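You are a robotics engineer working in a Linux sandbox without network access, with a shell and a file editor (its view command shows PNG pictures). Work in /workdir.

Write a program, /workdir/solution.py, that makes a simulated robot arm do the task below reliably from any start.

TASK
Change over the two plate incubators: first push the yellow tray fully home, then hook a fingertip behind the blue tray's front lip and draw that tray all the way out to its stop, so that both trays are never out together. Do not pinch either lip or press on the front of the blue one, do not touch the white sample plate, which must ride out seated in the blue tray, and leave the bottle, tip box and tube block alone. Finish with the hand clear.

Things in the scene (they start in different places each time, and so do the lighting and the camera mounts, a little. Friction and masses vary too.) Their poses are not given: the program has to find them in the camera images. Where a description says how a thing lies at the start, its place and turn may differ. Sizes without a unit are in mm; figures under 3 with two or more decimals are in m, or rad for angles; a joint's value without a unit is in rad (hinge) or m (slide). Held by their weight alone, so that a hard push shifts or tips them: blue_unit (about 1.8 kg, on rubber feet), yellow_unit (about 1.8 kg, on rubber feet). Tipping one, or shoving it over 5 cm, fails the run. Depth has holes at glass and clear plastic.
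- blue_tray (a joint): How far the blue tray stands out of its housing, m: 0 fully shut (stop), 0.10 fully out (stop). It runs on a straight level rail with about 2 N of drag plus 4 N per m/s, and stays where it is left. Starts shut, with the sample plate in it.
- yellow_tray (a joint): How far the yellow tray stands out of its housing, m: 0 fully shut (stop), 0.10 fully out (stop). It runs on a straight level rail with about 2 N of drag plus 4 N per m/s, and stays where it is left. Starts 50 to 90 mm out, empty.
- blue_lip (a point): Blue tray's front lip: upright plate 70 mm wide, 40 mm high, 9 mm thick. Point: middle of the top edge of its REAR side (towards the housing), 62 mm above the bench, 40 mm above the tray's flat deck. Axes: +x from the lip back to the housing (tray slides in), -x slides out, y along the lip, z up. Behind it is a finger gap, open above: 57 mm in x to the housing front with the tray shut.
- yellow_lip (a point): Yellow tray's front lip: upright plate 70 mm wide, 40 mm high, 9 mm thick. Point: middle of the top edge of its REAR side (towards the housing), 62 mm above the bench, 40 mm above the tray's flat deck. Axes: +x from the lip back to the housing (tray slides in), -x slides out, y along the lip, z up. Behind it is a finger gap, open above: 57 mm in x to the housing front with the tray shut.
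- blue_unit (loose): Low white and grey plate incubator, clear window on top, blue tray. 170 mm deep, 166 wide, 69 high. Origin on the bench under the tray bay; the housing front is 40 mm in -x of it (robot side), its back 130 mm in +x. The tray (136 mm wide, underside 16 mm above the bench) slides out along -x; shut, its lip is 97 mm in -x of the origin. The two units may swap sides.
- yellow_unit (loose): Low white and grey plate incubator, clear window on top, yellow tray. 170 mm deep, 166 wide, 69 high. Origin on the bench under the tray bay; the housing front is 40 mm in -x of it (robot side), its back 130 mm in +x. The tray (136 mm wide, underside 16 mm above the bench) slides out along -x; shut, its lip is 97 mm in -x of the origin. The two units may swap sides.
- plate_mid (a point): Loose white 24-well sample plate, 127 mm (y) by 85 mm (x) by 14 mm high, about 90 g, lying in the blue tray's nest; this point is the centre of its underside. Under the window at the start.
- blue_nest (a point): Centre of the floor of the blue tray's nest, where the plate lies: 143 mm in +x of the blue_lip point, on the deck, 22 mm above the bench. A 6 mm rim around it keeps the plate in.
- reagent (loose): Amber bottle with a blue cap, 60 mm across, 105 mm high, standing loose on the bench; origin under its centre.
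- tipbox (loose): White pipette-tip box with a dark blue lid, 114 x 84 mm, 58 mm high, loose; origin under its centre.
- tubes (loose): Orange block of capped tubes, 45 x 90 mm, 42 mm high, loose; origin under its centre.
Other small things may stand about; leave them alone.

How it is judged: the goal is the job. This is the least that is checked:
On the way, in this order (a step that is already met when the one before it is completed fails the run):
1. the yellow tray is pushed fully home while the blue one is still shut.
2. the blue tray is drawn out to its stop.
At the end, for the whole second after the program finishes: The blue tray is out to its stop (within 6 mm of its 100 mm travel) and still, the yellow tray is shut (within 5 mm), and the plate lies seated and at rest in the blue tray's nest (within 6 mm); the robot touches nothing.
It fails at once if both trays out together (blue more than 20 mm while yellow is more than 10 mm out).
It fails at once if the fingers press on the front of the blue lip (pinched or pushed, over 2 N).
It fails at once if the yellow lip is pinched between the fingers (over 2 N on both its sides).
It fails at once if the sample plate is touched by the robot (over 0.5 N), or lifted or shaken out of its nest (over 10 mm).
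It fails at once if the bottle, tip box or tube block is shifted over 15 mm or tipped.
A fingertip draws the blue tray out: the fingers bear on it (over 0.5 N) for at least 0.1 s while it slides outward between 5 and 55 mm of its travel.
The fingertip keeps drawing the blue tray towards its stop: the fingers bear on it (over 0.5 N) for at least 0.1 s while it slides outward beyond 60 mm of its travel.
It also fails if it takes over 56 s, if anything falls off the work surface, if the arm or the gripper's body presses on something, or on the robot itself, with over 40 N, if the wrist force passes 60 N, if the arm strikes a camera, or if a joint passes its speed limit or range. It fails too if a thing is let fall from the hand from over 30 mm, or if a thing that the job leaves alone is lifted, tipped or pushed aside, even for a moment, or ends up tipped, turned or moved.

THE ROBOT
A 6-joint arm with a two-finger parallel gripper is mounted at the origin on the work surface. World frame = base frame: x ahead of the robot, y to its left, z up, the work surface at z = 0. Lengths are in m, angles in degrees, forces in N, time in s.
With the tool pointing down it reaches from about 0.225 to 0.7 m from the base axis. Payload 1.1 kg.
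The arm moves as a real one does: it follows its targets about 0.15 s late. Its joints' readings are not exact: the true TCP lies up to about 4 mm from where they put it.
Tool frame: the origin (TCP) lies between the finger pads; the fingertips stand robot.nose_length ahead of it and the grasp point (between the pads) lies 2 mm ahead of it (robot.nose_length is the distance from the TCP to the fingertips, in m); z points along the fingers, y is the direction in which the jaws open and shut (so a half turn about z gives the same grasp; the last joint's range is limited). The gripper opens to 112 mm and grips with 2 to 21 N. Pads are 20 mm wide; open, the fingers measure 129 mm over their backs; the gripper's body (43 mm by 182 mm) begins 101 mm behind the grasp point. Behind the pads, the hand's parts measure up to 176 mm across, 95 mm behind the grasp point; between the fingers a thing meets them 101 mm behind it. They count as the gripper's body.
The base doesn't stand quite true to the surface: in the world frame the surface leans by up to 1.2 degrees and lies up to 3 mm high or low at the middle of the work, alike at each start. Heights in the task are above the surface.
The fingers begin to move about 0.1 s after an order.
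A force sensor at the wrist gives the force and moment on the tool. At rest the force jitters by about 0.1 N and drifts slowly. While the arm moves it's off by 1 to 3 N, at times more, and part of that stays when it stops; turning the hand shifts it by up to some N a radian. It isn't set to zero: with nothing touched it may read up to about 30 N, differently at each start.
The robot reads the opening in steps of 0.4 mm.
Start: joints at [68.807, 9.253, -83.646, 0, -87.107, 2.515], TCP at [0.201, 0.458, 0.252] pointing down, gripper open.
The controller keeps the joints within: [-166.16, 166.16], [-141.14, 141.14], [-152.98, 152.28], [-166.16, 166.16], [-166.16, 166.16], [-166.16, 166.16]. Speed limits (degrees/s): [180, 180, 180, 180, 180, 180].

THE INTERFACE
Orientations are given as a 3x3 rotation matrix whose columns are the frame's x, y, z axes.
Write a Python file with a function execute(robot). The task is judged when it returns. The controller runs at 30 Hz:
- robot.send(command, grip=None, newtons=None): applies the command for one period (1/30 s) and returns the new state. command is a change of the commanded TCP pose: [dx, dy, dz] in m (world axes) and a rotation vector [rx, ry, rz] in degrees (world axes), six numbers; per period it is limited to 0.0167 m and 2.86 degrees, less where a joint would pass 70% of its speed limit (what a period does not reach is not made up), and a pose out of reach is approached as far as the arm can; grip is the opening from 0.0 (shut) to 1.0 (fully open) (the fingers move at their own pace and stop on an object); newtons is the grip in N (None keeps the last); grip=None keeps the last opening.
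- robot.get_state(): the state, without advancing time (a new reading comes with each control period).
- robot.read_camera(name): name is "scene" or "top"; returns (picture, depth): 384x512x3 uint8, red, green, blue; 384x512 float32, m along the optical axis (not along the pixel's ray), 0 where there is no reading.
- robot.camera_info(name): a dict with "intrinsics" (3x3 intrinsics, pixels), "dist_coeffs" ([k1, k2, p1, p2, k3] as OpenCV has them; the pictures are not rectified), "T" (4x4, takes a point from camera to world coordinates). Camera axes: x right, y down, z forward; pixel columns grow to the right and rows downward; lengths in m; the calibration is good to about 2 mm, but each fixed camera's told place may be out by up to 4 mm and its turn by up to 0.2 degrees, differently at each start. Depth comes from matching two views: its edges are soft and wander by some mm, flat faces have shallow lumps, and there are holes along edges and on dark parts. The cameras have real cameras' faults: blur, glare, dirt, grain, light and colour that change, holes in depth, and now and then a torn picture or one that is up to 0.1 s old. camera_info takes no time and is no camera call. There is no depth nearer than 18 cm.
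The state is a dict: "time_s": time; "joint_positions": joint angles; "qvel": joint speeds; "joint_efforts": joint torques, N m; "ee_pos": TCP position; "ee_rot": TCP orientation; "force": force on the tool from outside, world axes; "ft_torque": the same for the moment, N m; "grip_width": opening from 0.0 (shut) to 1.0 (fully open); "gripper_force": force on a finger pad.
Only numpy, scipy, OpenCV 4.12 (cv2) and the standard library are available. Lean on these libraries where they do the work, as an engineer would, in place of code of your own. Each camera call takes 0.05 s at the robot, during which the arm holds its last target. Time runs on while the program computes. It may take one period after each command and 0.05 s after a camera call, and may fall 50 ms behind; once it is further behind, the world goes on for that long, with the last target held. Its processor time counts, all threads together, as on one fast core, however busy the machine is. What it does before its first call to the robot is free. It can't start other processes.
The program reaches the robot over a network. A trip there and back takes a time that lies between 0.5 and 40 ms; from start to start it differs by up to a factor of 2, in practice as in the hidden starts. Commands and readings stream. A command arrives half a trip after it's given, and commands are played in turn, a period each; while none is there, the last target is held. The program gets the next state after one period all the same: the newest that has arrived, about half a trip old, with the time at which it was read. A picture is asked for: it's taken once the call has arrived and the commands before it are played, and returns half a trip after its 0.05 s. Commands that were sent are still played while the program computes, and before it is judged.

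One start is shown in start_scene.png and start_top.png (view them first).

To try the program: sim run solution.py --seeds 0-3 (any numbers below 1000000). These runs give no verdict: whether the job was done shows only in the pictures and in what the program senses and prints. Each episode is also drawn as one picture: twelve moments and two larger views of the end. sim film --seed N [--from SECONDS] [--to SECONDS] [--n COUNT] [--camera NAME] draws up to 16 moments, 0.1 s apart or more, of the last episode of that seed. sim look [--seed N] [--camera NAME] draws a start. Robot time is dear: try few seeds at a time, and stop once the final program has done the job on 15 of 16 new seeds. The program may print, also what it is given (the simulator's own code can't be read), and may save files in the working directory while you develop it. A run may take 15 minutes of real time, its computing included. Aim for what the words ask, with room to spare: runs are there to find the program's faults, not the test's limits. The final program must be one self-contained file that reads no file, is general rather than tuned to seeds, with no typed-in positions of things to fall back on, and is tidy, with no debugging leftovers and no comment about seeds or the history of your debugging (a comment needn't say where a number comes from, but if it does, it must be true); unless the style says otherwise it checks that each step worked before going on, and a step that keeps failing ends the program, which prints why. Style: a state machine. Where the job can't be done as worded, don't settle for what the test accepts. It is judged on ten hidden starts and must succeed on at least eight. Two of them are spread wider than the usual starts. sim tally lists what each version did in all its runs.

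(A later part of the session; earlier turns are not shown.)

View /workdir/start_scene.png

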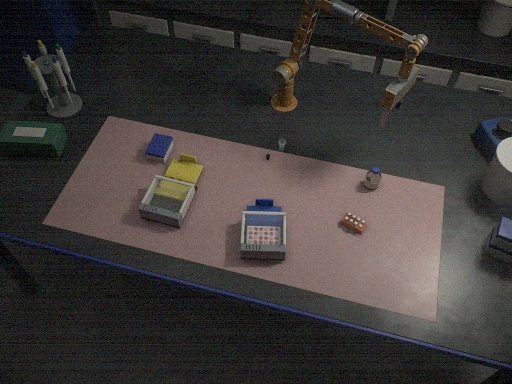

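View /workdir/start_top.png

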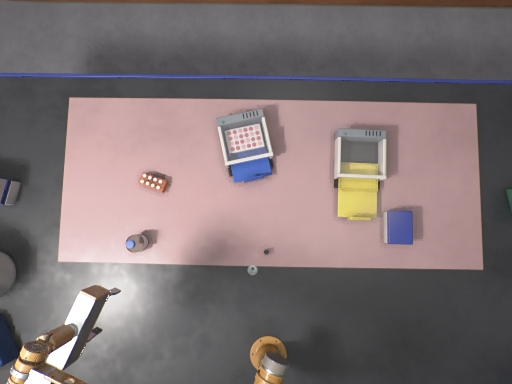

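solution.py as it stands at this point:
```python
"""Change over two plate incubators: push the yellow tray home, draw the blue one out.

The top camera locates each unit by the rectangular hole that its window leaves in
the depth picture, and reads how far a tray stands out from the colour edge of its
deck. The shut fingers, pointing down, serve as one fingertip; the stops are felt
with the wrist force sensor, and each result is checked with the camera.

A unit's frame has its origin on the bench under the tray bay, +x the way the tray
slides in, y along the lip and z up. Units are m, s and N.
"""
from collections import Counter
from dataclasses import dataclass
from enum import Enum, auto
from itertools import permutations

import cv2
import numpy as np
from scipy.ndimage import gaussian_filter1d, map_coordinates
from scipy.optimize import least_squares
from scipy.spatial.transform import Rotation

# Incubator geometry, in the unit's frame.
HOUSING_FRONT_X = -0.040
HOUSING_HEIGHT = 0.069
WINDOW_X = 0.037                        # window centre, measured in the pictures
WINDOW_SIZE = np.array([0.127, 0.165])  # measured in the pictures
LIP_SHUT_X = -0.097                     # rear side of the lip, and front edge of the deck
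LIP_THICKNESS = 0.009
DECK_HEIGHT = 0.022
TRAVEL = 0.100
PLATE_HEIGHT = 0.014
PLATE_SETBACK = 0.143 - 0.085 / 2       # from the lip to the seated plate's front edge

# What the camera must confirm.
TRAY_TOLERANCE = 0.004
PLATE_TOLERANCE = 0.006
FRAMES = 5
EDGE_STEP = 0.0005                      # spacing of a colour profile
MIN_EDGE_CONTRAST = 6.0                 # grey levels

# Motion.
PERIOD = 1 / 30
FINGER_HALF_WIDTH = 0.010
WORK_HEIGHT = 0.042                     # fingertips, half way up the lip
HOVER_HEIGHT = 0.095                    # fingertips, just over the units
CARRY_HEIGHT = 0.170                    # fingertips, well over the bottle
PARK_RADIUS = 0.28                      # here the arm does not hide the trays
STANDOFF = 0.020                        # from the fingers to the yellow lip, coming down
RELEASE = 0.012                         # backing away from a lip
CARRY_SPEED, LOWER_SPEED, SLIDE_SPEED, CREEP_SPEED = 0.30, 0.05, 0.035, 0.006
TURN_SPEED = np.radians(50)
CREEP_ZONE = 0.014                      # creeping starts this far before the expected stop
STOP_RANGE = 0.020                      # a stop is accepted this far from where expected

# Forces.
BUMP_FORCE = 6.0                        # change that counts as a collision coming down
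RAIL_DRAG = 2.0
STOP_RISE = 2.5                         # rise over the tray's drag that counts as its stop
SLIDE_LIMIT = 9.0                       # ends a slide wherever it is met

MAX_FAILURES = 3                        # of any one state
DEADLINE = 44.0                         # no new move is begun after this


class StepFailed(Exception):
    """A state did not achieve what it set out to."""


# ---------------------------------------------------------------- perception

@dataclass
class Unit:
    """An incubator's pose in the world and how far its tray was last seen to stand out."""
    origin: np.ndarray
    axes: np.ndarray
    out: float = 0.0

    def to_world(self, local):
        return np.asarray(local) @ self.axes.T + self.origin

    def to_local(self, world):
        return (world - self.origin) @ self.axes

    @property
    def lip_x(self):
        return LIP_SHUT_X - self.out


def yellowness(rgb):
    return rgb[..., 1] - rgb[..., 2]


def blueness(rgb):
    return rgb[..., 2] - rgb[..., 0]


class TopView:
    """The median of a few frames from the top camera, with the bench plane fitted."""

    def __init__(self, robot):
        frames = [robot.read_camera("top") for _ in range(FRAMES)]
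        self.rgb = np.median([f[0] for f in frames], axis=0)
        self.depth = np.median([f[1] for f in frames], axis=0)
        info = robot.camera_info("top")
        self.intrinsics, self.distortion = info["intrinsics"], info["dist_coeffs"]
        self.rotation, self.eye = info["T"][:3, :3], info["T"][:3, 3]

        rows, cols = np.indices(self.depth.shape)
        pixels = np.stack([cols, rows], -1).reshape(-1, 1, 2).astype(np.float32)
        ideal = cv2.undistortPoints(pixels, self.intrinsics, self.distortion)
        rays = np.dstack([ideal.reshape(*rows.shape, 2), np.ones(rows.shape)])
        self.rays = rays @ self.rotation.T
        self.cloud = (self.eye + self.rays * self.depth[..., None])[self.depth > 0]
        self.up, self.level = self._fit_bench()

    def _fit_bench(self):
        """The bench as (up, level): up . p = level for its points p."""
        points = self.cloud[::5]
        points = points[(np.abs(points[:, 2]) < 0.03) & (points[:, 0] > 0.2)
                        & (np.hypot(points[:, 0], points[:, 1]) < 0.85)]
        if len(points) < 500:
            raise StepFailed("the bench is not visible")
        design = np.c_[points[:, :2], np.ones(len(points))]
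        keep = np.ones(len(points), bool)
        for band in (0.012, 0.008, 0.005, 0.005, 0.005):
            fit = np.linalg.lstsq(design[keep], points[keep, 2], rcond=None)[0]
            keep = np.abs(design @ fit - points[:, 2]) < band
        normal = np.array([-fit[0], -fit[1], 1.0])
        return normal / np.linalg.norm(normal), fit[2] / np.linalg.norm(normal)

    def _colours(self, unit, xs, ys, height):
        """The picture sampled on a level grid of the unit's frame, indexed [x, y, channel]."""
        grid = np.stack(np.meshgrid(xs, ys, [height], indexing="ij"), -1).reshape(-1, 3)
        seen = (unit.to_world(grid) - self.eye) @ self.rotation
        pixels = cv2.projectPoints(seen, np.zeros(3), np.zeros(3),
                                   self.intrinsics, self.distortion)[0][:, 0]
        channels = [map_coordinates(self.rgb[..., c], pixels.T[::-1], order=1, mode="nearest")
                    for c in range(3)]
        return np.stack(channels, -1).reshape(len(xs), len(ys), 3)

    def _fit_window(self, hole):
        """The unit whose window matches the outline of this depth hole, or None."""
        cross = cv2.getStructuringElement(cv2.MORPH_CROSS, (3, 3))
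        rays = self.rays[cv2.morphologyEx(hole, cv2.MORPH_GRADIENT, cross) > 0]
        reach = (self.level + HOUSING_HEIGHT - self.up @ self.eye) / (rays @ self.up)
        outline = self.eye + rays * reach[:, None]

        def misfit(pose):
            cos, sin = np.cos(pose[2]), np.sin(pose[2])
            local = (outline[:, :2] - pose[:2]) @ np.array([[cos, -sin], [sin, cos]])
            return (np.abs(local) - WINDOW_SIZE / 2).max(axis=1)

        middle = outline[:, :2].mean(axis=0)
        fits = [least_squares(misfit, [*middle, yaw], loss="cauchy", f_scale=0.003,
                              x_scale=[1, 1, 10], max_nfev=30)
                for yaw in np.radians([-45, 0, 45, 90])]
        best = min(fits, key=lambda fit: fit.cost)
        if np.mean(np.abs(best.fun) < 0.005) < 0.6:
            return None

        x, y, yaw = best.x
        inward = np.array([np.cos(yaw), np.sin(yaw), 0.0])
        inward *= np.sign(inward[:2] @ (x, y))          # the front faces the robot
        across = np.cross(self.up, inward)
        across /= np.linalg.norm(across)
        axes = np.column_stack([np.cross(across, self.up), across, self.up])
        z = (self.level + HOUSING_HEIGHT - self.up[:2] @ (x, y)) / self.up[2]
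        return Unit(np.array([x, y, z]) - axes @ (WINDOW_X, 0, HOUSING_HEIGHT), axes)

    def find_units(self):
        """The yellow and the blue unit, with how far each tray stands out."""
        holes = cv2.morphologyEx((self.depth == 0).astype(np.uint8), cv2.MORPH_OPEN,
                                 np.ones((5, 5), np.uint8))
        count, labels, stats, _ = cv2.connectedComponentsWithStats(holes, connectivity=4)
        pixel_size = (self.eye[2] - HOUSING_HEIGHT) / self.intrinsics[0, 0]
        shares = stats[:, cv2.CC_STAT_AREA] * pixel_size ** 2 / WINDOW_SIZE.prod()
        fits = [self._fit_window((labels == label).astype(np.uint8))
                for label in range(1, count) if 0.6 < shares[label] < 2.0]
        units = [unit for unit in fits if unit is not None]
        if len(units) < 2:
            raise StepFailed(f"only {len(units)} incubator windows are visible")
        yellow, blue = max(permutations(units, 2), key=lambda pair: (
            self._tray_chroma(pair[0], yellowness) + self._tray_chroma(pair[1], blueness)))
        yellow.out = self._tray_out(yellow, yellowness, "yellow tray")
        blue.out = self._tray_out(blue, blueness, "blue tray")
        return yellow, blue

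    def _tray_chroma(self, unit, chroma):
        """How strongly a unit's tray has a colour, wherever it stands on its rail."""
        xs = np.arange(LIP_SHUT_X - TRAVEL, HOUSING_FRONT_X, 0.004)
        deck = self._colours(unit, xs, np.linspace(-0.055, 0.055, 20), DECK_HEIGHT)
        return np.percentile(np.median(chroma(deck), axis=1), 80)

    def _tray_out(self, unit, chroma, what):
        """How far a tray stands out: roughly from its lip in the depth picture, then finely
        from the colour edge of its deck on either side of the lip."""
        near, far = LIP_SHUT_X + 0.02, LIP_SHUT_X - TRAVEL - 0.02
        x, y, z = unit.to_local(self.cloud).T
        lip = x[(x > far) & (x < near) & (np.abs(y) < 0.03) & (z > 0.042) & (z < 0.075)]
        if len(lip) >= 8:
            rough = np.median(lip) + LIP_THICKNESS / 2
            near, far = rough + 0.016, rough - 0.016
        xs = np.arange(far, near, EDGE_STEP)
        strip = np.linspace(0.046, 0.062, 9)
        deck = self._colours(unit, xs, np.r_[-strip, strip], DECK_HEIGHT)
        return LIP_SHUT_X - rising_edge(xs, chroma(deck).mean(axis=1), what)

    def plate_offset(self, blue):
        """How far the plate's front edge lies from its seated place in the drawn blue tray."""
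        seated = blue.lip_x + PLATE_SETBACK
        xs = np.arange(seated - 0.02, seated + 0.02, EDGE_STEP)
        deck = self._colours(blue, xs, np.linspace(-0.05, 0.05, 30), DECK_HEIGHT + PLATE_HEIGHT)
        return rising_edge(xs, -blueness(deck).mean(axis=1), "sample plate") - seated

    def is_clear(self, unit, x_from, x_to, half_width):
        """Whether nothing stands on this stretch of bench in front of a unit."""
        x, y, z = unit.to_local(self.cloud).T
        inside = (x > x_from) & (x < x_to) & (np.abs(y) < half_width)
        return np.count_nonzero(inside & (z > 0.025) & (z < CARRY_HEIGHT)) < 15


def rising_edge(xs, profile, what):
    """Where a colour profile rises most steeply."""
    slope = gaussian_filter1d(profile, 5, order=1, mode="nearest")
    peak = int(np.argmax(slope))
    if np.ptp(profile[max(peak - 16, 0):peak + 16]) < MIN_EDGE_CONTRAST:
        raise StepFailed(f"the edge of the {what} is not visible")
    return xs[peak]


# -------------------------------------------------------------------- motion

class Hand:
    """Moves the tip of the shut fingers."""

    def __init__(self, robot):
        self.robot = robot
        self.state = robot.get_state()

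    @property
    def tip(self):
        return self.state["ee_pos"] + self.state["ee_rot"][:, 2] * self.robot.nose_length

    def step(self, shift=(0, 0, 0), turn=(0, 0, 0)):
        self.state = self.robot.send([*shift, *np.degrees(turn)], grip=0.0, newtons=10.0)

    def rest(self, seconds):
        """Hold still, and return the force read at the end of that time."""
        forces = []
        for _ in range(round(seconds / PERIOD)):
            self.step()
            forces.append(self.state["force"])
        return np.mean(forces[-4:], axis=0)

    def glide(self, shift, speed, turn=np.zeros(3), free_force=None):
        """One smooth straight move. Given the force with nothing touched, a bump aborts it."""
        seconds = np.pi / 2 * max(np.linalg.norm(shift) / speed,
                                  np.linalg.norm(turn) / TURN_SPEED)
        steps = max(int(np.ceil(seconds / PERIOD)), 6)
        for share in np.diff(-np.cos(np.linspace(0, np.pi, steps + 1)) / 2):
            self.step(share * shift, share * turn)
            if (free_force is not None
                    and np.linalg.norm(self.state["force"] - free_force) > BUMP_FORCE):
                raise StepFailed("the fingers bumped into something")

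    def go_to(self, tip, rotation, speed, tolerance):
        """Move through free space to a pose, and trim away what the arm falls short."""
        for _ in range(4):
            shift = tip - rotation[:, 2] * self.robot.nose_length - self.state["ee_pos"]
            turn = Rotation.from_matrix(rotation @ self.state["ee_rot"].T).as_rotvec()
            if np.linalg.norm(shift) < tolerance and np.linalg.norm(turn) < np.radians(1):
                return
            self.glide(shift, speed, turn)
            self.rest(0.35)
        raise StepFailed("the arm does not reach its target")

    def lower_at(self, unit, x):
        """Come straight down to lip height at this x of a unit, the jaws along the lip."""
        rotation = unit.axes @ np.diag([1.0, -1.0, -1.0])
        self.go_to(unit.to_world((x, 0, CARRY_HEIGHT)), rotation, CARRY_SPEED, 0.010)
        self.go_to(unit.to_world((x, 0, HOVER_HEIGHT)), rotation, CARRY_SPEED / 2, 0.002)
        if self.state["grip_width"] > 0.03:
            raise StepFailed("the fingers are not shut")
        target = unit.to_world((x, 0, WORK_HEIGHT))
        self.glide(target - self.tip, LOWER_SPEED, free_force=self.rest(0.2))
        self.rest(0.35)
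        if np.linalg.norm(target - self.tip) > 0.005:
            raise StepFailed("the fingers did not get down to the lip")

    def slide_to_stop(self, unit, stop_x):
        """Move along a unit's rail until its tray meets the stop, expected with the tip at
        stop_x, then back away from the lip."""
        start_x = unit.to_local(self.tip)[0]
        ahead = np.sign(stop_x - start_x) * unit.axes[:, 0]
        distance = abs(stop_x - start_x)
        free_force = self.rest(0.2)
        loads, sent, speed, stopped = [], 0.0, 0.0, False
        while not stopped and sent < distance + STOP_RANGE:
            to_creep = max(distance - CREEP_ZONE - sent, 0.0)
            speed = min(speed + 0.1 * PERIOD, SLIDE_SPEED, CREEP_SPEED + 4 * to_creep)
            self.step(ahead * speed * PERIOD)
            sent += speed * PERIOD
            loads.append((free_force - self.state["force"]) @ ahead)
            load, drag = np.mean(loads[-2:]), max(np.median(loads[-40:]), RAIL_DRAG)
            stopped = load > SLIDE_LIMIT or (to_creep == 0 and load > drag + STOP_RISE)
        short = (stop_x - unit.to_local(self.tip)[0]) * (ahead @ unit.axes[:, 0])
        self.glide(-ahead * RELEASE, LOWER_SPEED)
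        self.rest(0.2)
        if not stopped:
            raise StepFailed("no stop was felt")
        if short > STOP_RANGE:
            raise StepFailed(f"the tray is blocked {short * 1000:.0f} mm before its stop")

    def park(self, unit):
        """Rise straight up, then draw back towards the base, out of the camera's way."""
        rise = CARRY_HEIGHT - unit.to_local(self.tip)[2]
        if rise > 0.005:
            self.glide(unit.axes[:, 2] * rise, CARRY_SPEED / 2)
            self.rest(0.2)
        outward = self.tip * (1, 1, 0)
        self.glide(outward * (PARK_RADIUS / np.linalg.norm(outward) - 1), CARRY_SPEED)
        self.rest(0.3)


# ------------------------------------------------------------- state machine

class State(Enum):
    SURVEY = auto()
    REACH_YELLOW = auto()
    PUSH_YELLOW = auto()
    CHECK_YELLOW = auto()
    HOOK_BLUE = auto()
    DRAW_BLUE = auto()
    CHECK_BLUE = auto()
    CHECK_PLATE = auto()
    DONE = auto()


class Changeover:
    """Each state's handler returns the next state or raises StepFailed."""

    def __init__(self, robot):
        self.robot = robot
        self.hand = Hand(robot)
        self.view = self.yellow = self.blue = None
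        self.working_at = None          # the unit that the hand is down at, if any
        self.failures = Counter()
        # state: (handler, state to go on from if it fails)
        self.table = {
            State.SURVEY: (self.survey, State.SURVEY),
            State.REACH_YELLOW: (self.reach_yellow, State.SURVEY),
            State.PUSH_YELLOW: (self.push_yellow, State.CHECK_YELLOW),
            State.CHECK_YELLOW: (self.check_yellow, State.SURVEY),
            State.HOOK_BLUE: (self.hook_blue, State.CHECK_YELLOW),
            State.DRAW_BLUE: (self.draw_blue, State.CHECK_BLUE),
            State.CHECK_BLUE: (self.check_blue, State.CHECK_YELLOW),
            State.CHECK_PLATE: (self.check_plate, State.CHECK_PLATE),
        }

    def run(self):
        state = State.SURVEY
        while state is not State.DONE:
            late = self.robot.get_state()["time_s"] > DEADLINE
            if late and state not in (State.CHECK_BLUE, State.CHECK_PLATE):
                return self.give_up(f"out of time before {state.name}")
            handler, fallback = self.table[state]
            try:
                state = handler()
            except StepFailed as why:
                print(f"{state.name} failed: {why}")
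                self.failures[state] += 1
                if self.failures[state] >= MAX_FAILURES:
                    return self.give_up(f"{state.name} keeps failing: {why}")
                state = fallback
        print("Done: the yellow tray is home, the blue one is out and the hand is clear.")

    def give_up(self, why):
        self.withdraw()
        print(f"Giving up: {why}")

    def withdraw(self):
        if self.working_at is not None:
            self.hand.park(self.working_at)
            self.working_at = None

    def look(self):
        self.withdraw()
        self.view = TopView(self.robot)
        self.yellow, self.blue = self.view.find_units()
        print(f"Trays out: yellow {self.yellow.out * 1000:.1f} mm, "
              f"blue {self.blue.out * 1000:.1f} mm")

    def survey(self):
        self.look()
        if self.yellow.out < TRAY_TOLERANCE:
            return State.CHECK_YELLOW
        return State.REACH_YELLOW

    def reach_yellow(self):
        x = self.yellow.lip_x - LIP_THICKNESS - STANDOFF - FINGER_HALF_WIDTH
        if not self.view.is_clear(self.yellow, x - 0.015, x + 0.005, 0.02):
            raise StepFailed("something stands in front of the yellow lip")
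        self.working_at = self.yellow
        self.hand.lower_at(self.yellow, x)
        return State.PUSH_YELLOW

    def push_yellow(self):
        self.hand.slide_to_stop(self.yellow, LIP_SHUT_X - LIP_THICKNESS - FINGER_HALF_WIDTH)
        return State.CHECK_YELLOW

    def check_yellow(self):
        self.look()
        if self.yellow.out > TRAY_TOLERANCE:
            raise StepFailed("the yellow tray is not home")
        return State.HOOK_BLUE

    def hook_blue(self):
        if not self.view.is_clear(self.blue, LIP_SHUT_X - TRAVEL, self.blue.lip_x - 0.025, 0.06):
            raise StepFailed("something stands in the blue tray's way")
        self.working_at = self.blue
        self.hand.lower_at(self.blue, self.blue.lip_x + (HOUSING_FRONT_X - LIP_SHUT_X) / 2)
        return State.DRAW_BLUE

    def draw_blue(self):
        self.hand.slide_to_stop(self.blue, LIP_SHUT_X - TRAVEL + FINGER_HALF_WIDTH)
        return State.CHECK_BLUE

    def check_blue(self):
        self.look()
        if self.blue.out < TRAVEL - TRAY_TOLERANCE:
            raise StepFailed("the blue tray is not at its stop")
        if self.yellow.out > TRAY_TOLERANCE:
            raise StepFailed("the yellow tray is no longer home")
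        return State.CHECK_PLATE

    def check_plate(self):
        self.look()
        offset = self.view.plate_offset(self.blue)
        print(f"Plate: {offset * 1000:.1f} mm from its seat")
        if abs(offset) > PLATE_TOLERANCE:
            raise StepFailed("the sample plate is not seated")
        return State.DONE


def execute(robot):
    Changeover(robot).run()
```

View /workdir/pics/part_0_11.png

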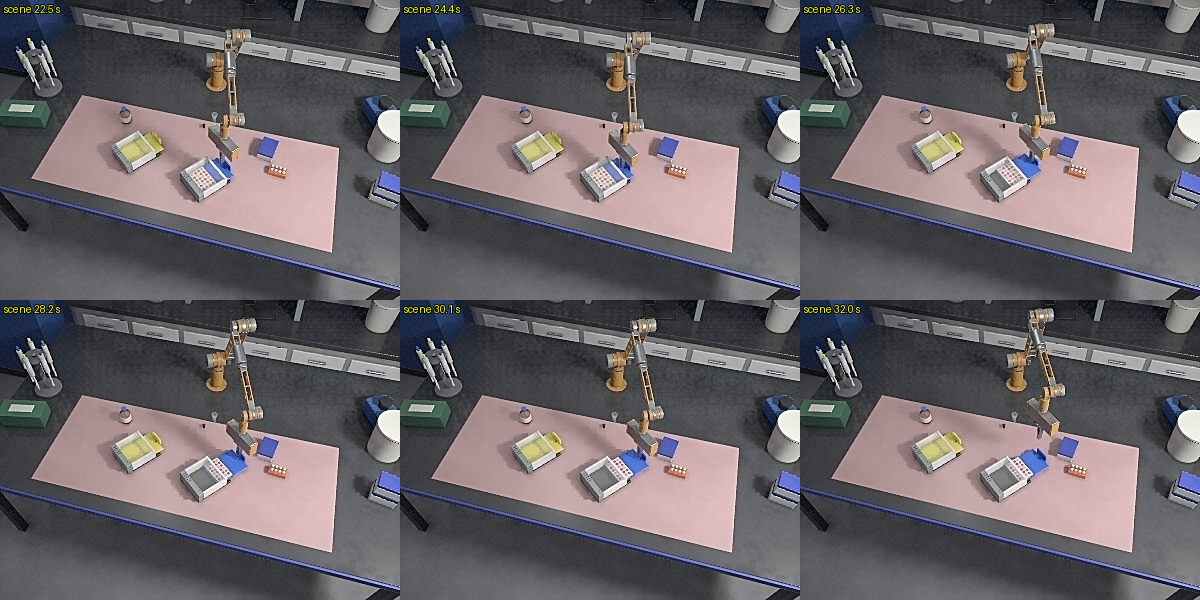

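```bash
cd /workdir; python3 - <<'E'
s=open('solution.py').read()
s=s.replace("seated = blue.lip_x + PLATE_SETBACK","seated = LIP_SHUT_X - TRAVEL + PLATE_SETBACK")
s=s.replace("-blueness(deck).mean(axis=1), \"sample","deck.mean(axis=(1, 2)), \"sample")
s=s.replace("its seated place in the drawn blue tray.","its seat, the blue tray being fully out.")
open('solution.py','w').write(s)
E
sim run solution.py --seeds 100-103 | tee a1.txt
```

```text
seed 100: ran (35.36 s, 0.5 s of it while the program computed)
  peaks (forces smoothed over 0.04 s; joint_speed as a share of its limit): {'wrist_N': 6.6, 'joint_speed': 0.25}
  printed:
    Trays out: yellow 74.4 mm, blue -0.9 mm
    Trays out: yellow -0.7 mm, blue -1.2 mm
    Trays out: yellow -0.6 mm, blue 98.9 mm
    Trays out: yellow -0.8 mm, blue 98.9 mm
    Plate: -0.5 mm from its seat
    Done: the yellow tray is home, the blue one is out and the hand is clear.
seed 101: ran (36.13 s, 0.46 s of it while the program computed)
  peaks (forces smoothed over 0.04 s; joint_speed as a share of its limit): {'wrist_N': 6.77, 'joint_speed': 0.36}
  printed:
    Trays out: yellow 68.8 mm, blue -0.4 mm
    Trays out: yellow 0.3 mm, blue -0.2 mm
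    Trays out: yellow 0.4 mm, blue 99.7 mm
    Trays out: yellow 0.1 mm, blue 99.5 mm
    Plate: -0.5 mm from its seat
    Done: the yellow tray is home, the blue one is out and the hand is clear.
seed 102: ran (35.47 s, 0.52 s of it while the program computed)
  peaks (forces smoothed over 0.04 s; joint_speed as a share of its limit): {'wrist_N': 7.42, 'joint_speed': 0.28}
  printed:
    Trays out: yellow 81.3 mm, blue -0.3 mm
    Trays out: yellow 0.1 mm, blue -0.4 mm
    Trays out: yellow 0.4 mm, blue 99.0 mm
    Trays out: yellow -0.1 mm, blue 99.4 mm
    Plate: -0.5 mm from its seat
    Done: the yellow tray is home, the blue one is out and the hand is clear.
seed 103: ran (33.49 s, 0.53 s of it while the program computed)
  peaks (forces smoothed over 0.04 s; joint_speed as a share of its limit): {'wrist_N': 6.49, 'joint_speed': 0.25}
  printed:
    Trays out: yellow 66.7 mm, blue -1.2 mm
    Trays out: yellow -0.2 mm, blue -1.5 mm
    Trays out: yellow -0.4 mm, blue 97.8 mm
    Trays out: yellow -0.6 mm, blue 97.8 mm
    Plate: 1.0 mm from its seat
    Done: the yellow tray is home, the blue one is out and the hand is clear.
seed 100 drawn, picture: /workdir/pics/film_14_100.png
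seed 101 drawn, picture: /workdir/pics/film_14_101.png
seed 102 drawn, picture: /workdir/pics/film_14_102.png
seed 103 drawn, picture: /workdir/pics/film_14_103.png
4 run
```

```bash
cd /workdir; sim run solution.py --seeds 104-109 | tee a2.txt
```

```text
seed 104: ran (35.77 s, 0.67 s of it while the program computed)
  peaks (forces smoothed over 0.04 s; joint_speed as a share of its limit): {'wrist_N': 6.81, 'joint_speed': 0.29}
  printed:
    Trays out: yellow 79.9 mm, blue -0.6 mm
    Trays out: yellow 0.3 mm, blue -0.8 mm
    Trays out: yellow 0.1 mm, blue 99.6 mm
    Trays out: yellow 0.3 mm, blue 99.6 mm
    Plate: 0.0 mm from its seat
    Done: the yellow tray is home, the blue one is out and the hand is clear.
seed 105: ran (35.88 s, 0.61 s of it while the program computed)
  peaks (forces smoothed over 0.04 s; joint_speed as a share of its limit): {'wrist_N': 6.48, 'joint_speed': 0.25}
  printed:
    Trays out: yellow 59.9 mm, blue 1.4 mm
    Trays out: yellow 0.7 mm, blue 1.4 mm
    Trays out: yellow 0.8 mm, blue 102.3 mm
    Trays out: yellow 0.7 mm, blue 102.3 mm
    Plate: -2.0 mm from its seat
    Done: the yellow tray is home, the blue one is out and the hand is clear.
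seed 106: ran (35.93 s, 0.64 s of it while the program computed)
  peaks (forces smoothed over 0.04 s; joint_speed as a share of its limit): {'wrist_N': 7.36, 'joint_speed': 0.26}
  printed:
    Trays out: yellow 88.2 mm, blue -0.2 mm
    Trays out: yellow -0.3 mm, blue -0.3 mm
    Trays out: yellow -0.0 mm, blue 99.2 mm
    Trays out: yellow 0.0 mm, blue 99.1 mm
    Plate: 0.0 mm from its seat
    Done: the yellow tray is home, the blue one is out and the hand is clear.
seed 107: ran (36.13 s, 0.58 s of it while the program computed)
  peaks (forces smoothed over 0.04 s; joint_speed as a share of its limit): {'wrist_N': 6.18, 'joint_speed': 0.29}
  printed:
    Trays out: yellow 51.7 mm, blue -0.3 mm
    Trays out: yellow 0.4 mm, blue -0.1 mm
    Trays out: yellow 0.4 mm, blue 99.8 mm
    Trays out: yellow 0.4 mm, blue 99.7 mm
    Plate: 0.0 mm from its seat
    Done: the yellow tray is home, the blue one is out and the hand is clear.
seed 108: ran (36.03 s, 0.49 s of it while the program computed)
  peaks (forces smoothed over 0.04 s; joint_speed as a share of its limit): {'wrist_N': 7.43, 'joint_speed': 0.31}
  printed:
    Trays out: yellow 65.2 mm, blue -0.8 mm
    Trays out: yellow -0.8 mm, blue -0.8 mm
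    Trays out: yellow -0.5 mm, blue 98.9 mm
    Trays out: yellow -0.7 mm, blue 98.9 mm
    Plate: 0.5 mm from its seat
    Done: the yellow tray is home, the blue one is out and the hand is clear.
seed 109: ran (35.08 s, 0.35 s of it while the program computed)
  peaks (forces smoothed over 0.04 s; joint_speed as a share of its limit): {'wrist_N': 6.62, 'joint_speed': 0.25}
  printed:
    Trays out: yellow 76.5 mm, blue -0.5 mm
    Trays out: yellow -0.2 mm, blue -0.8 mm
    Trays out: yellow -0.1 mm, blue 98.8 mm
    Trays out: yellow -0.3 mm, blue 98.8 mm
    Plate: 1.5 mm from its seat
    Done: the yellow tray is home, the blue one is out and the hand is clear.
seed 104 drawn, picture: /workdir/pics/film_20_104.png
seed 105 drawn, picture: /workdir/pics/film_20_105.png
seed 106 drawn, picture: /workdir/pics/film_20_106.png
seed 107 drawn, picture: /workdir/pics/film_20_107.png
seed 108 drawn, picture: /workdir/pics/film_20_108.png
seed 109 drawn, picture: /workdir/pics/film_20_109.png
6 run
```

```bash
cd /workdir; sim run solution.py --seeds 110-115 | tee a3.txt; sim tally; python3 -c "
import cv2,numpy as np,glob
ims=[cv2.resize(cv2.imread(glob.glob(f'pics/film_*_{s}.png')[0])[675:,:600][90:400,50:570],None,fx=.95,fy=.95) for s in range(100,116)]
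cv2.imwrite('m.png',np.vstack([np.hstack(ims[i:i+4]) for i in range(0,16,4)]))"; cat solution.py
```

View /workdir/m.png

```text
seed 110: ran (35.11 s, 0.7 s of it while the program computed)
  peaks (forces smoothed over 0.04 s; joint_speed as a share of its limit): {'wrist_N': 7.31, 'joint_speed': 0.25}
  printed:
    Trays out: yellow 52.1 mm, blue -1.2 mm
    Trays out: yellow -0.6 mm, blue -0.9 mm
    Trays out: yellow -0.6 mm, blue 98.4 mm
    Trays out: yellow -0.4 mm, blue 98.1 mm
    Plate: 1.0 mm from its seat
    Done: the yellow tray is home, the blue one is out and the hand is clear.
seed 111: ran (35.16 s, 0.83 s of it while the program computed)
  peaks (forces smoothed over 0.04 s; joint_speed as a share of its limit): {'wrist_N': 6.6, 'joint_speed': 0.28}
  printed:
    Trays out: yellow 53.0 mm, blue -0.9 mm
    Trays out: yellow -0.2 mm, blue -0.9 mm
    Trays out: yellow 0.0 mm, blue 99.2 mm
    Trays out: yellow -0.4 mm, blue 99.2 mm
    Plate: -1.0 mm from its seat
    Done: the yellow tray is home, the blue one is out and the hand is clear.
seed 112: ran (35.84 s, 0.62 s of it while the program computed)
  peaks (forces smoothed over 0.04 s; joint_speed as a share of its limit): {'wrist_N': 7.41, 'joint_speed': 0.3}
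  printed:
    Trays out: yellow 87.0 mm, blue -1.7 mm
    Trays out: yellow -1.3 mm, blue -1.1 mm
    Trays out: yellow -0.9 mm, blue 97.7 mm
    Trays out: yellow -0.8 mm, blue 97.4 mm
    Plate: 1.0 mm from its seat
    Done: the yellow tray is home, the blue one is out and the hand is clear.
seed 113: ran (34.46 s, 0.57 s of it while the program computed)
  peaks (forces smoothed over 0.04 s; joint_speed as a share of its limit): {'wrist_N': 6.76, 'joint_speed': 0.26}
  printed:
    Trays out: yellow 59.7 mm, blue -1.3 mm
    Trays out: yellow -1.3 mm, blue -1.3 mm
    Trays out: yellow -1.2 mm, blue 97.5 mm
    Trays out: yellow -1.1 mm, blue 97.7 mm
    Plate: 1.5 mm from its seat
    Done: the yellow tray is home, the blue one is out and the hand is clear.
seed 114: ran (35.59 s, 0.4 s of it while the program computed)
  peaks (forces smoothed over 0.04 s; joint_speed as a share of its limit): {'wrist_N': 7.28, 'joint_speed': 0.26}
  printed:
    Trays out: yellow 71.6 mm, blue -0.8 mm
    Trays out: yellow -0.5 mm, blue -0.6 mm
    Trays out: yellow -0.2 mm, blue 98.9 mm
    Trays out: yellow -0.1 mm, blue 98.9 mm
    Plate: 0.0 mm from its seat
    Done: the yellow tray is home, the blue one is out and the hand is clear.
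seed 115: ran (34.85 s, 0.53 s of it while the program computed)
  peaks (forces smoothed over 0.04 s; joint_speed as a share of its limit): {'wrist_N': 6.22, 'joint_speed': 0.29}
  printed:
    Trays out: yellow 68.3 mm, blue 0.1 mm
    Trays out: yellow 0.3 mm, blue -0.2 mm
    Trays out: yellow -0.1 mm, blue 100.5 mm
    Trays out: yellow 0.1 mm, blue 100.5 mm
    Plate: 0.0 mm from its seat
    Done: the yellow tray is home, the blue one is out and the hand is clear.
seed 110 drawn, picture: /workdir/pics/film_26_110.png
seed 111 drawn, picture: /workdir/pics/film_26_111.png
seed 112 drawn, picture: /workdir/pics/film_26_112.png
seed 113 drawn, picture: /workdir/pics/film_26_113.png
seed 114 drawn, picture: /workdir/pics/film_26_114.png
seed 115 drawn, picture: /workdir/pics/film_26_115.png
6 run
version 1, cap.py: 2 runs, on seeds 0-1; peak wrist force 0 N, highest fall 0 mm, largest shift of a thing to be left alone 0 mm
version 2, cap.py: 4 runs, on seeds 4,6,9,11; peak wrist force 0 N, highest fall 0 mm, largest shift of a thing to be left alone 0 mm
version 3, dev.py: 4 runs, on seeds 0,6,9,11; peak wrist force 8 N, highest fall 0 mm, largest shift of a thing to be left alone 0 mm
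version 4, solution.py as it stands: 16 runs, on seeds 100-115; peak wrist force 7 N, highest fall 0 mm, largest shift of a thing to be left alone 0 mm
"""Change over two plate incubators: push the yellow tray home, draw the blue one out.

The top camera locates each unit by the rectangular hole that its window leaves in
the depth picture, and reads how far a tray stands out from the colour edge of its
deck. The shut fingers, pointing down, serve as one fingertip; the stops are felt
with the wrist force sensor, and each result is checked with the camera.

A unit's frame has its origin on the bench under the tray bay, +x the way the tray
slides in, y along the lip and z up. Units are m, s and N.
"""
from collections import Counter
from dataclasses import dataclass
from enum import Enum, auto
from itertools import permutations

import cv2
import numpy as np
from scipy.ndimage import gaussian_filter1d, map_coordinates
from scipy.optimize import least_squares
from scipy.spatial.transform import Rotation

# Incubator geometry, in the unit's frame.
HOUSING_FRONT_X = -0.040
HOUSING_HEIGHT = 0.069
WINDOW_X = 0.037                        # window centre, measured in the pictures
WINDOW_SIZE = np.array([0.127, 0.165])  # measured in the pictures
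LIP_SHUT_X = -0.097                     # rear side of the lip, and front edge of the deck
LIP_THICKNESS = 0.009
DECK_HEIGHT = 0.022
TRAVEL = 0.100
PLATE_HEIGHT = 0.014
PLATE_SETBACK = 0.143 - 0.085 / 2       # from the lip to the seated plate's front edge

# What the camera must confirm.
TRAY_TOLERANCE = 0.004
PLATE_TOLERANCE = 0.006
FRAMES = 5
EDGE_STEP = 0.0005                      # spacing of a colour profile
MIN_EDGE_CONTRAST = 6.0                 # grey levels

# Motion.
PERIOD = 1 / 30
FINGER_HALF_WIDTH = 0.010
WORK_HEIGHT = 0.042                     # fingertips, half way up the lip
HOVER_HEIGHT = 0.095                    # fingertips, just over the units
CARRY_HEIGHT = 0.170                    # fingertips, well over the bottle
PARK_RADIUS = 0.28                      # here the arm does not hide the trays
STANDOFF = 0.020                        # from the fingers to the yellow lip, coming down
RELEASE = 0.012                         # backing away from a lip
CARRY_SPEED, LOWER_SPEED, SLIDE_SPEED, CREEP_SPEED = 0.30, 0.05, 0.035, 0.006
TURN_SPEED = np.radians(50)
CREEP_ZONE = 0.014                      # creeping starts this far before the expected stop
STOP_RANGE = 0.020                      # a stop is accepted this far from where expected

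# Forces.
BUMP_FORCE = 6.0                        # change that counts as a collision coming down
RAIL_DRAG = 2.0
STOP_RISE = 2.5                         # rise over the tray's drag that counts as its stop
SLIDE_LIMIT = 9.0                       # ends a slide wherever it is met

MAX_FAILURES = 3                        # of any one state
DEADLINE = 44.0                         # no new move is begun after this


class StepFailed(Exception):
    """A state did not achieve what it set out to."""


# ---------------------------------------------------------------- perception

@dataclass
class Unit:
    """An incubator's pose in the world and how far its tray was last seen to stand out."""
    origin: np.ndarray
    axes: np.ndarray
    out: float = 0.0

    def to_world(self, local):
        return np.asarray(local) @ self.axes.T + self.origin

    def to_local(self, world):
        return (world - self.origin) @ self.axes

    @property
    def lip_x(self):
        return LIP_SHUT_X - self.out


def yellowness(rgb):
    return rgb[..., 1] - rgb[..., 2]


def blueness(rgb):
    return rgb[..., 2] - rgb[..., 0]


class TopView:
    """The median of a few frames from the top camera, with the bench plane fitted."""

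    def __init__(self, robot):
        frames = [robot.read_camera("top") for _ in range(FRAMES)]
        self.rgb = np.median([f[0] for f in frames], axis=0)
        self.depth = np.median([f[1] for f in frames], axis=0)
        info = robot.camera_info("top")
        self.intrinsics, self.distortion = info["intrinsics"], info["dist_coeffs"]
        self.rotation, self.eye = info["T"][:3, :3], info["T"][:3, 3]

        rows, cols = np.indices(self.depth.shape)
        pixels = np.stack([cols, rows], -1).reshape(-1, 1, 2).astype(np.float32)
        ideal = cv2.undistortPoints(pixels, self.intrinsics, self.distortion)
        rays = np.dstack([ideal.reshape(*rows.shape, 2), np.ones(rows.shape)])
        self.rays = rays @ self.rotation.T
        self.cloud = (self.eye + self.rays * self.depth[..., None])[self.depth > 0]
        self.up, self.level = self._fit_bench()

    def _fit_bench(self):
        """The bench as (up, level): up . p = level for its points p."""
        points = self.cloud[::5]
        points = points[(np.abs(points[:, 2]) < 0.03) & (points[:, 0] > 0.2)
                        & (np.hypot(points[:, 0], points[:, 1]) < 0.85)]
        if len(points) < 500:
            raise StepFailed("the bench is not visible")
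        design = np.c_[points[:, :2], np.ones(len(points))]
        keep = np.ones(len(points), bool)
        for band in (0.012, 0.008, 0.005, 0.005, 0.005):
            fit = np.linalg.lstsq(design[keep], points[keep, 2], rcond=None)[0]
            keep = np.abs(design @ fit - points[:, 2]) < band
        normal = np.array([-fit[0], -fit[1], 1.0])
        return normal / np.linalg.norm(normal), fit[2] / np.linalg.norm(normal)

    def _colours(self, unit, xs, ys, height):
        """The picture sampled on a level grid of the unit's frame, indexed [x, y, channel]."""
        grid = np.stack(np.meshgrid(xs, ys, [height], indexing="ij"), -1).reshape(-1, 3)
        seen = (unit.to_world(grid) - self.eye) @ self.rotation
        pixels = cv2.projectPoints(seen, np.zeros(3), np.zeros(3),
                                   self.intrinsics, self.distortion)[0][:, 0]
        channels = [map_coordinates(self.rgb[..., c], pixels.T[::-1], order=1, mode="nearest")
                    for c in range(3)]
        return np.stack(channels, -1).reshape(len(xs), len(ys), 3)

    def _fit_window(self, hole):
        """The unit whose window matches the outline of this depth hole, or None."""
        cross = cv2.getStructuringElement(cv2.MORPH_CROSS, (3, 3))
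        rays = self.rays[cv2.morphologyEx(hole, cv2.MORPH_GRADIENT, cross) > 0]
        reach = (self.level + HOUSING_HEIGHT - self.up @ self.eye) / (rays @ self.up)
        outline = self.eye + rays * reach[:, None]

        def misfit(pose):
            cos, sin = np.cos(pose[2]), np.sin(pose[2])
            local = (outline[:, :2] - pose[:2]) @ np.array([[cos, -sin], [sin, cos]])
            return (np.abs(local) - WINDOW_SIZE / 2).max(axis=1)

        middle = outline[:, :2].mean(axis=0)
        fits = [least_squares(misfit, [*middle, yaw], loss="cauchy", f_scale=0.003,
                              x_scale=[1, 1, 10], max_nfev=30)
                for yaw in np.radians([-45, 0, 45, 90])]
        best = min(fits, key=lambda fit: fit.cost)
        if np.mean(np.abs(best.fun) < 0.005) < 0.6:
            return None

        x, y, yaw = best.x
        inward = np.array([np.cos(yaw), np.sin(yaw), 0.0])
        inward *= np.sign(inward[:2] @ (x, y))          # the front faces the robot
        across = np.cross(self.up, inward)
        across /= np.linalg.norm(across)
        axes = np.column_stack([np.cross(across, self.up), across, self.up])
        z = (self.level + HOUSING_HEIGHT - self.up[:2] @ (x, y)) / self.up[2]
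        return Unit(np.array([x, y, z]) - axes @ (WINDOW_X, 0, HOUSING_HEIGHT), axes)

    def find_units(self):
        """The yellow and the blue unit, with how far each tray stands out."""
        holes = cv2.morphologyEx((self.depth == 0).astype(np.uint8), cv2.MORPH_OPEN,
                                 np.ones((5, 5), np.uint8))
        count, labels, stats, _ = cv2.connectedComponentsWithStats(holes, connectivity=4)
        pixel_size = (self.eye[2] - HOUSING_HEIGHT) / self.intrinsics[0, 0]
        shares = stats[:, cv2.CC_STAT_AREA] * pixel_size ** 2 / WINDOW_SIZE.prod()
        fits = [self._fit_window((labels == label).astype(np.uint8))
                for label in range(1, count) if 0.6 < shares[label] < 2.0]
        units = [unit for unit in fits if unit is not None]
        if len(units) < 2:
            raise StepFailed(f"only {len(units)} incubator windows are visible")
        yellow, blue = max(permutations(units, 2), key=lambda pair: (
            self._tray_chroma(pair[0], yellowness) + self._tray_chroma(pair[1], blueness)))
        yellow.out = self._tray_out(yellow, yellowness, "yellow tray")
        blue.out = self._tray_out(blue, blueness, "blue tray")
        return yellow, blue

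    def _tray_chroma(self, unit, chroma):
        """How strongly a unit's tray has a colour, wherever it stands on its rail."""
        xs = np.arange(LIP_SHUT_X - TRAVEL, HOUSING_FRONT_X, 0.004)
        deck = self._colours(unit, xs, np.linspace(-0.055, 0.055, 20), DECK_HEIGHT)
        return np.percentile(np.median(chroma(deck), axis=1), 80)

    def _tray_out(self, unit, chroma, what):
        """How far a tray stands out: roughly from its lip in the depth picture, then finely
        from the colour edge of its deck on either side of the lip."""
        near, far = LIP_SHUT_X + 0.02, LIP_SHUT_X - TRAVEL - 0.02
        x, y, z = unit.to_local(self.cloud).T
        lip = x[(x > far) & (x < near) & (np.abs(y) < 0.03) & (z > 0.042) & (z < 0.075)]
        if len(lip) >= 8:
            rough = np.median(lip) + LIP_THICKNESS / 2
            near, far = rough + 0.016, rough - 0.016
        xs = np.arange(far, near, EDGE_STEP)
        strip = np.linspace(0.046, 0.062, 9)
        deck = self._colours(unit, xs, np.r_[-strip, strip], DECK_HEIGHT)
        return LIP_SHUT_X - rising_edge(xs, chroma(deck).mean(axis=1), what)

    def plate_offset(self, blue):
        """How far the plate's front edge lies from its seat, the blue tray being fully out."""
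        seated = LIP_SHUT_X - TRAVEL + PLATE_SETBACK
        xs = np.arange(seated - 0.02, seated + 0.02, EDGE_STEP)
        deck = self._colours(blue, xs, np.linspace(-0.05, 0.05, 30), DECK_HEIGHT + PLATE_HEIGHT)
        return rising_edge(xs, deck.mean(axis=(1, 2)), "sample plate") - seated

    def is_clear(self, unit, x_from, x_to, half_width):
        """Whether nothing stands on this stretch of bench in front of a unit."""
        x, y, z = unit.to_local(self.cloud).T
        inside = (x > x_from) & (x < x_to) & (np.abs(y) < half_width)
        return np.count_nonzero(inside & (z > 0.025) & (z < CARRY_HEIGHT)) < 15


def rising_edge(xs, profile, what):
    """Where a colour profile rises most steeply."""
    slope = gaussian_filter1d(profile, 5, order=1, mode="nearest")
    peak = int(np.argmax(slope))
    if np.ptp(profile[max(peak - 16, 0):peak + 16]) < MIN_EDGE_CONTRAST:
        raise StepFailed(f"the edge of the {what} is not visible")
    return xs[peak]


# -------------------------------------------------------------------- motion

class Hand:
    """Moves the tip of the shut fingers."""

    def __init__(self, robot):
        self.robot = robot
        self.state = robot.get_state()

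    @property
    def tip(self):
        return self.state["ee_pos"] + self.state["ee_rot"][:, 2] * self.robot.nose_length

    def step(self, shift=(0, 0, 0), turn=(0, 0, 0)):
        self.state = self.robot.send([*shift, *np.degrees(turn)], grip=0.0, newtons=10.0)

    def rest(self, seconds):
        """Hold still, and return the force read at the end of that time."""
        forces = []
        for _ in range(round(seconds / PERIOD)):
            self.step()
            forces.append(self.state["force"])
        return np.mean(forces[-4:], axis=0)

    def glide(self, shift, speed, turn=np.zeros(3), free_force=None):
        """One smooth straight move. Given the force with nothing touched, a bump aborts it."""
        seconds = np.pi / 2 * max(np.linalg.norm(shift) / speed,
                                  np.linalg.norm(turn) / TURN_SPEED)
        steps = max(int(np.ceil(seconds / PERIOD)), 6)
        for share in np.diff(-np.cos(np.linspace(0, np.pi, steps + 1)) / 2):
            self.step(share * shift, share * turn)
            if (free_force is not None
                    and np.linalg.norm(self.state["force"] - free_force) > BUMP_FORCE):
                raise StepFailed("the fingers bumped into something")

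    def go_to(self, tip, rotation, speed, tolerance):
        """Move through free space to a pose, and trim away what the arm falls short."""
        for _ in range(4):
            shift = tip - rotation[:, 2] * self.robot.nose_length - self.state["ee_pos"]
            turn = Rotation.from_matrix(rotation @ self.state["ee_rot"].T).as_rotvec()
            if np.linalg.norm(shift) < tolerance and np.linalg.norm(turn) < np.radians(1):
                return
            self.glide(shift, speed, turn)
            self.rest(0.35)
        raise StepFailed("the arm does not reach its target")

    def lower_at(self, unit, x):
        """Come straight down to lip height at this x of a unit, the jaws along the lip."""
        rotation = unit.axes @ np.diag([1.0, -1.0, -1.0])
        self.go_to(unit.to_world((x, 0, CARRY_HEIGHT)), rotation, CARRY_SPEED, 0.010)
        self.go_to(unit.to_world((x, 0, HOVER_HEIGHT)), rotation, CARRY_SPEED / 2, 0.002)
        if self.state["grip_width"] > 0.03:
            raise StepFailed("the fingers are not shut")
        target = unit.to_world((x, 0, WORK_HEIGHT))
        self.glide(target - self.tip, LOWER_SPEED, free_force=self.rest(0.2))
        self.rest(0.35)
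        if np.linalg.norm(target - self.tip) > 0.005:
            raise StepFailed("the fingers did not get down to the lip")

    def slide_to_stop(self, unit, stop_x):
        """Move along a unit's rail until its tray meets the stop, expected with the tip at
        stop_x, then back away from the lip."""
        start_x = unit.to_local(self.tip)[0]
        ahead = np.sign(stop_x - start_x) * unit.axes[:, 0]
        distance = abs(stop_x - start_x)
        free_force = self.rest(0.2)
        loads, sent, speed, stopped = [], 0.0, 0.0, False
        while not stopped and sent < distance + STOP_RANGE:
            to_creep = max(distance - CREEP_ZONE - sent, 0.0)
            speed = min(speed + 0.1 * PERIOD, SLIDE_SPEED, CREEP_SPEED + 4 * to_creep)
            self.step(ahead * speed * PERIOD)
            sent += speed * PERIOD
            loads.append((free_force - self.state["force"]) @ ahead)
            load, drag = np.mean(loads[-2:]), max(np.median(loads[-40:]), RAIL_DRAG)
            stopped = load > SLIDE_LIMIT or (to_creep == 0 and load > drag + STOP_RISE)
        short = (stop_x - unit.to_local(self.tip)[0]) * (ahead @ unit.axes[:, 0])
        self.glide(-ahead * RELEASE, LOWER_SPEED)
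        self.rest(0.2)
        if not stopped:
            raise StepFailed("no stop was felt")
        if short > STOP_RANGE:
            raise StepFailed(f"the tray is blocked {short * 1000:.0f} mm before its stop")

    def park(self, unit):
        """Rise straight up, then draw back towards the base, out of the camera's way."""
        rise = CARRY_HEIGHT - unit.to_local(self.tip)[2]
        if rise > 0.005:
            self.glide(unit.axes[:, 2] * rise, CARRY_SPEED / 2)
            self.rest(0.2)
        outward = self.tip * (1, 1, 0)
        self.glide(outward * (PARK_RADIUS / np.linalg.norm(outward) - 1), CARRY_SPEED)
        self.rest(0.3)


# ------------------------------------------------------------- state machine

class State(Enum):
    SURVEY = auto()
    REACH_YELLOW = auto()
    PUSH_YELLOW = auto()
    CHECK_YELLOW = auto()
    HOOK_BLUE = auto()
    DRAW_BLUE = auto()
    CHECK_BLUE = auto()
    CHECK_PLATE = auto()
    DONE = auto()


class Changeover:
    """Each state's handler returns the next state or raises StepFailed."""

    def __init__(self, robot):
        self.robot = robot
        self.hand = Hand(robot)
        self.view = self.yellow = self.blue = None
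        self.working_at = None          # the unit that the hand is down at, if any
        self.failures = Counter()
        # state: (handler, state to go on from if it fails)
        self.table = {
            State.SURVEY: (self.survey, State.SURVEY),
            State.REACH_YELLOW: (self.reach_yellow, State.SURVEY),
            State.PUSH_YELLOW: (self.push_yellow, State.CHECK_YELLOW),
            State.CHECK_YELLOW: (self.check_yellow, State.SURVEY),
            State.HOOK_BLUE: (self.hook_blue, State.CHECK_YELLOW),
            State.DRAW_BLUE: (self.draw_blue, State.CHECK_BLUE),
            State.CHECK_BLUE: (self.check_blue, State.CHECK_YELLOW),
            State.CHECK_PLATE: (self.check_plate, State.CHECK_PLATE),
        }

    def run(self):
        state = State.SURVEY
        while state is not State.DONE:
            late = self.robot.get_state()["time_s"] > DEADLINE
            if late and state not in (State.CHECK_BLUE, State.CHECK_PLATE):
                return self.give_up(f"out of time before {state.name}")
            handler, fallback = self.table[state]
            try:
                state = handler()
            except StepFailed as why:
                print(f"{state.name} failed: {why}")
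                self.failures[state] += 1
                if self.failures[state] >= MAX_FAILURES:
                    return self.give_up(f"{state.name} keeps failing: {why}")
                state = fallback
        print("Done: the yellow tray is home, the blue one is out and the hand is clear.")

    def give_up(self, why):
        self.withdraw()
        print(f"Giving up: {why}")

    def withdraw(self):
        if self.working_at is not None:
            self.hand.park(self.working_at)
            self.working_at = None

    def look(self):
        self.withdraw()
        self.view = TopView(self.robot)
        self.yellow, self.blue = self.view.find_units()
        print(f"Trays out: yellow {self.yellow.out * 1000:.1f} mm, "
              f"blue {self.blue.out * 1000:.1f} mm")

    def survey(self):
        self.look()
        if self.yellow.out < TRAY_TOLERANCE:
            return State.CHECK_YELLOW
        return State.REACH_YELLOW

    def reach_yellow(self):
        x = self.yellow.lip_x - LIP_THICKNESS - STANDOFF - FINGER_HALF_WIDTH
        if not self.view.is_clear(self.yellow, x - 0.015, x + 0.005, 0.02):
            raise StepFailed("something stands in front of the yellow lip")
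        self.working_at = self.yellow
        self.hand.lower_at(self.yellow, x)
        return State.PUSH_YELLOW

    def push_yellow(self):
        self.hand.slide_to_stop(self.yellow, LIP_SHUT_X - LIP_THICKNESS - FINGER_HALF_WIDTH)
        return State.CHECK_YELLOW

    def check_yellow(self):
        self.look()
        if self.yellow.out > TRAY_TOLERANCE:
            raise StepFailed("the yellow tray is not home")
        return State.HOOK_BLUE

    def hook_blue(self):
        if not self.view.is_clear(self.blue, LIP_SHUT_X - TRAVEL, self.blue.lip_x - 0.025, 0.06):
            raise StepFailed("something stands in the blue tray's way")
        self.working_at = self.blue
        self.hand.lower_at(self.blue, self.blue.lip_x + (HOUSING_FRONT_X - LIP_SHUT_X) / 2)
        return State.DRAW_BLUE

    def draw_blue(self):
        self.hand.slide_to_stop(self.blue, LIP_SHUT_X - TRAVEL + FINGER_HALF_WIDTH)
        return State.CHECK_BLUE

    def check_blue(self):
        self.look()
        if self.blue.out < TRAVEL - TRAY_TOLERANCE:
            raise StepFailed("the blue tray is not at its stop")
        if self.yellow.out > TRAY_TOLERANCE:
            raise StepFailed("the yellow tray is no longer home")
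        return State.CHECK_PLATE

    def check_plate(self):
        self.look()
        offset = self.view.plate_offset(self.blue)
        print(f"Plate: {offset * 1000:.1f} mm from its seat")
        if abs(offset) > PLATE_TOLERANCE:
            raise StepFailed("the sample plate is not seated")
        return State.DONE


def execute(robot):
    Changeover(robot).run()
```

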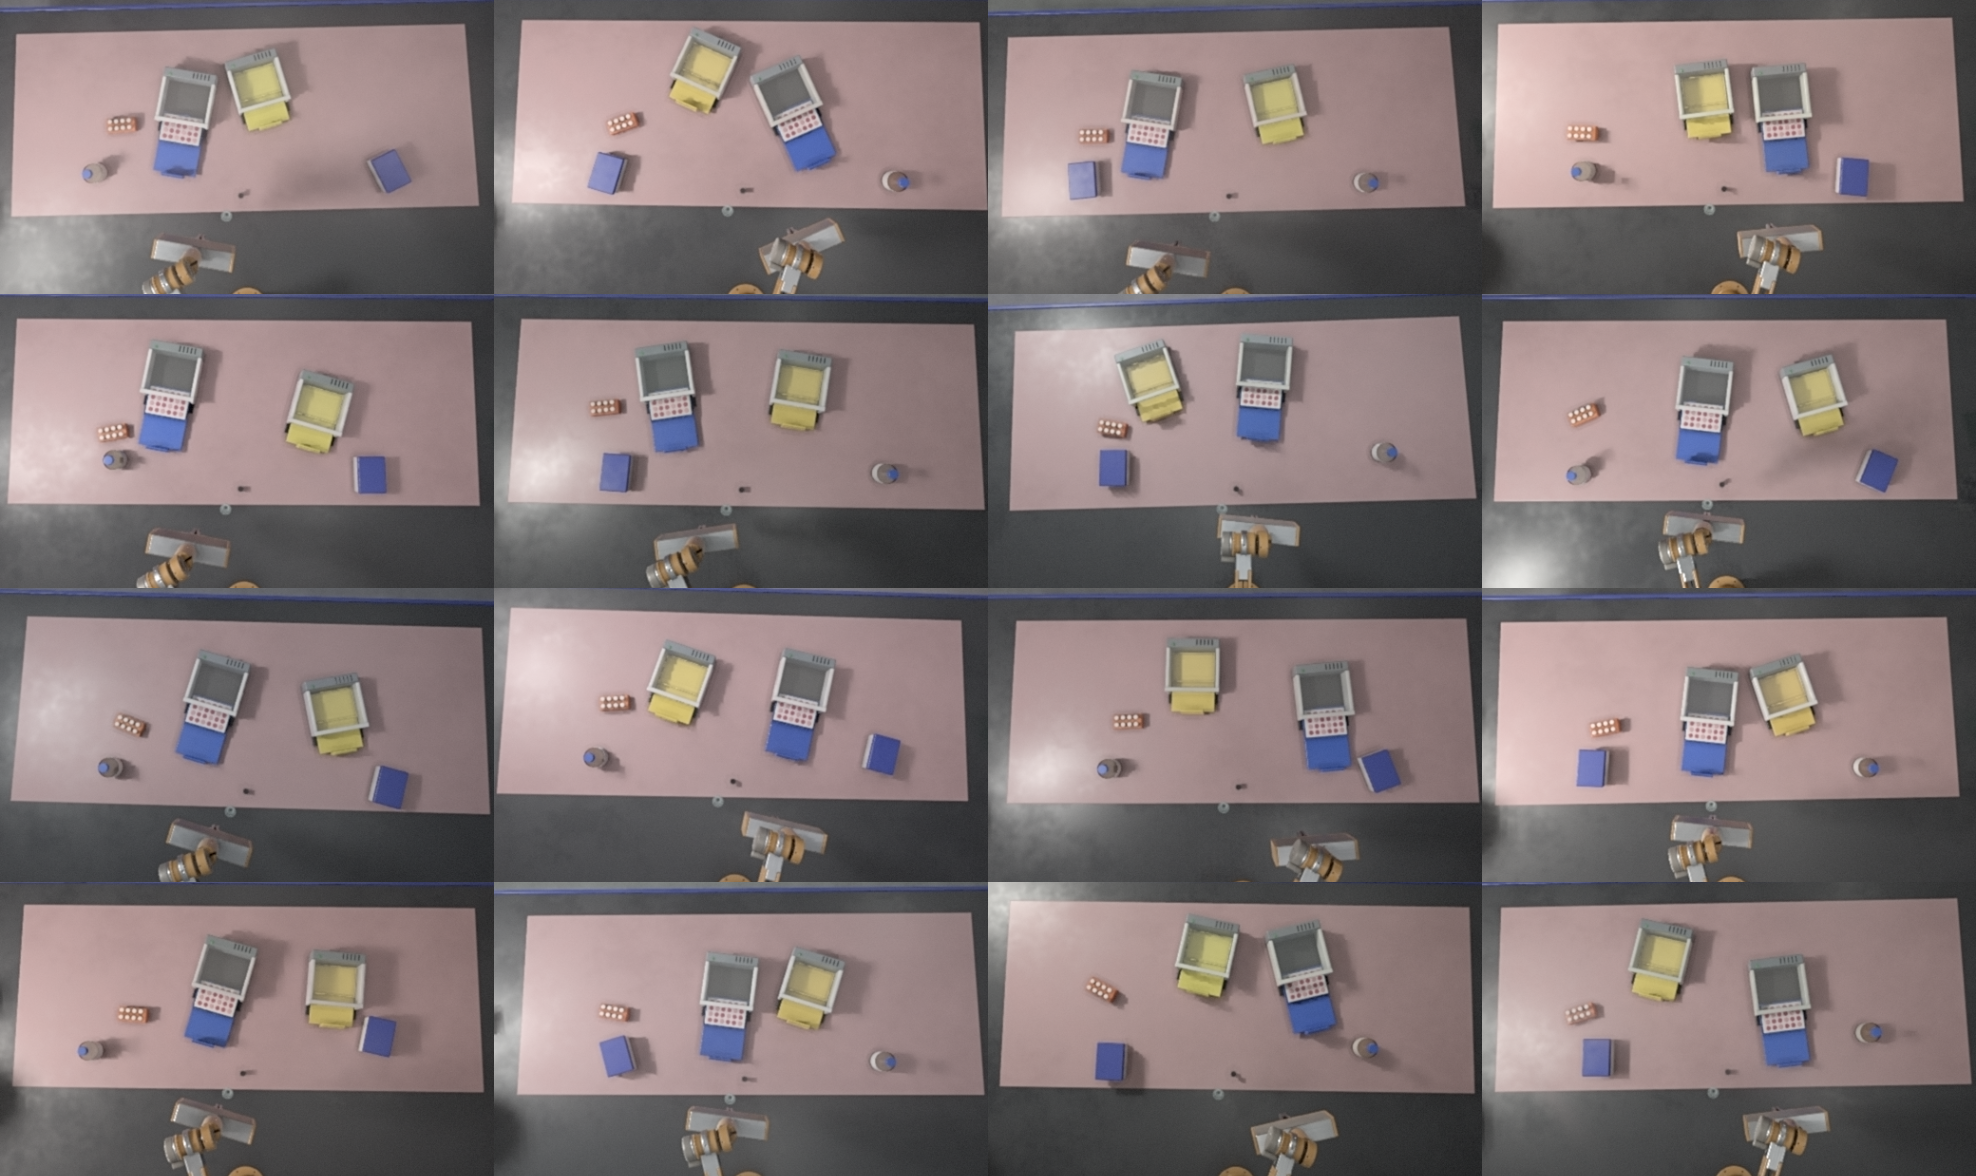

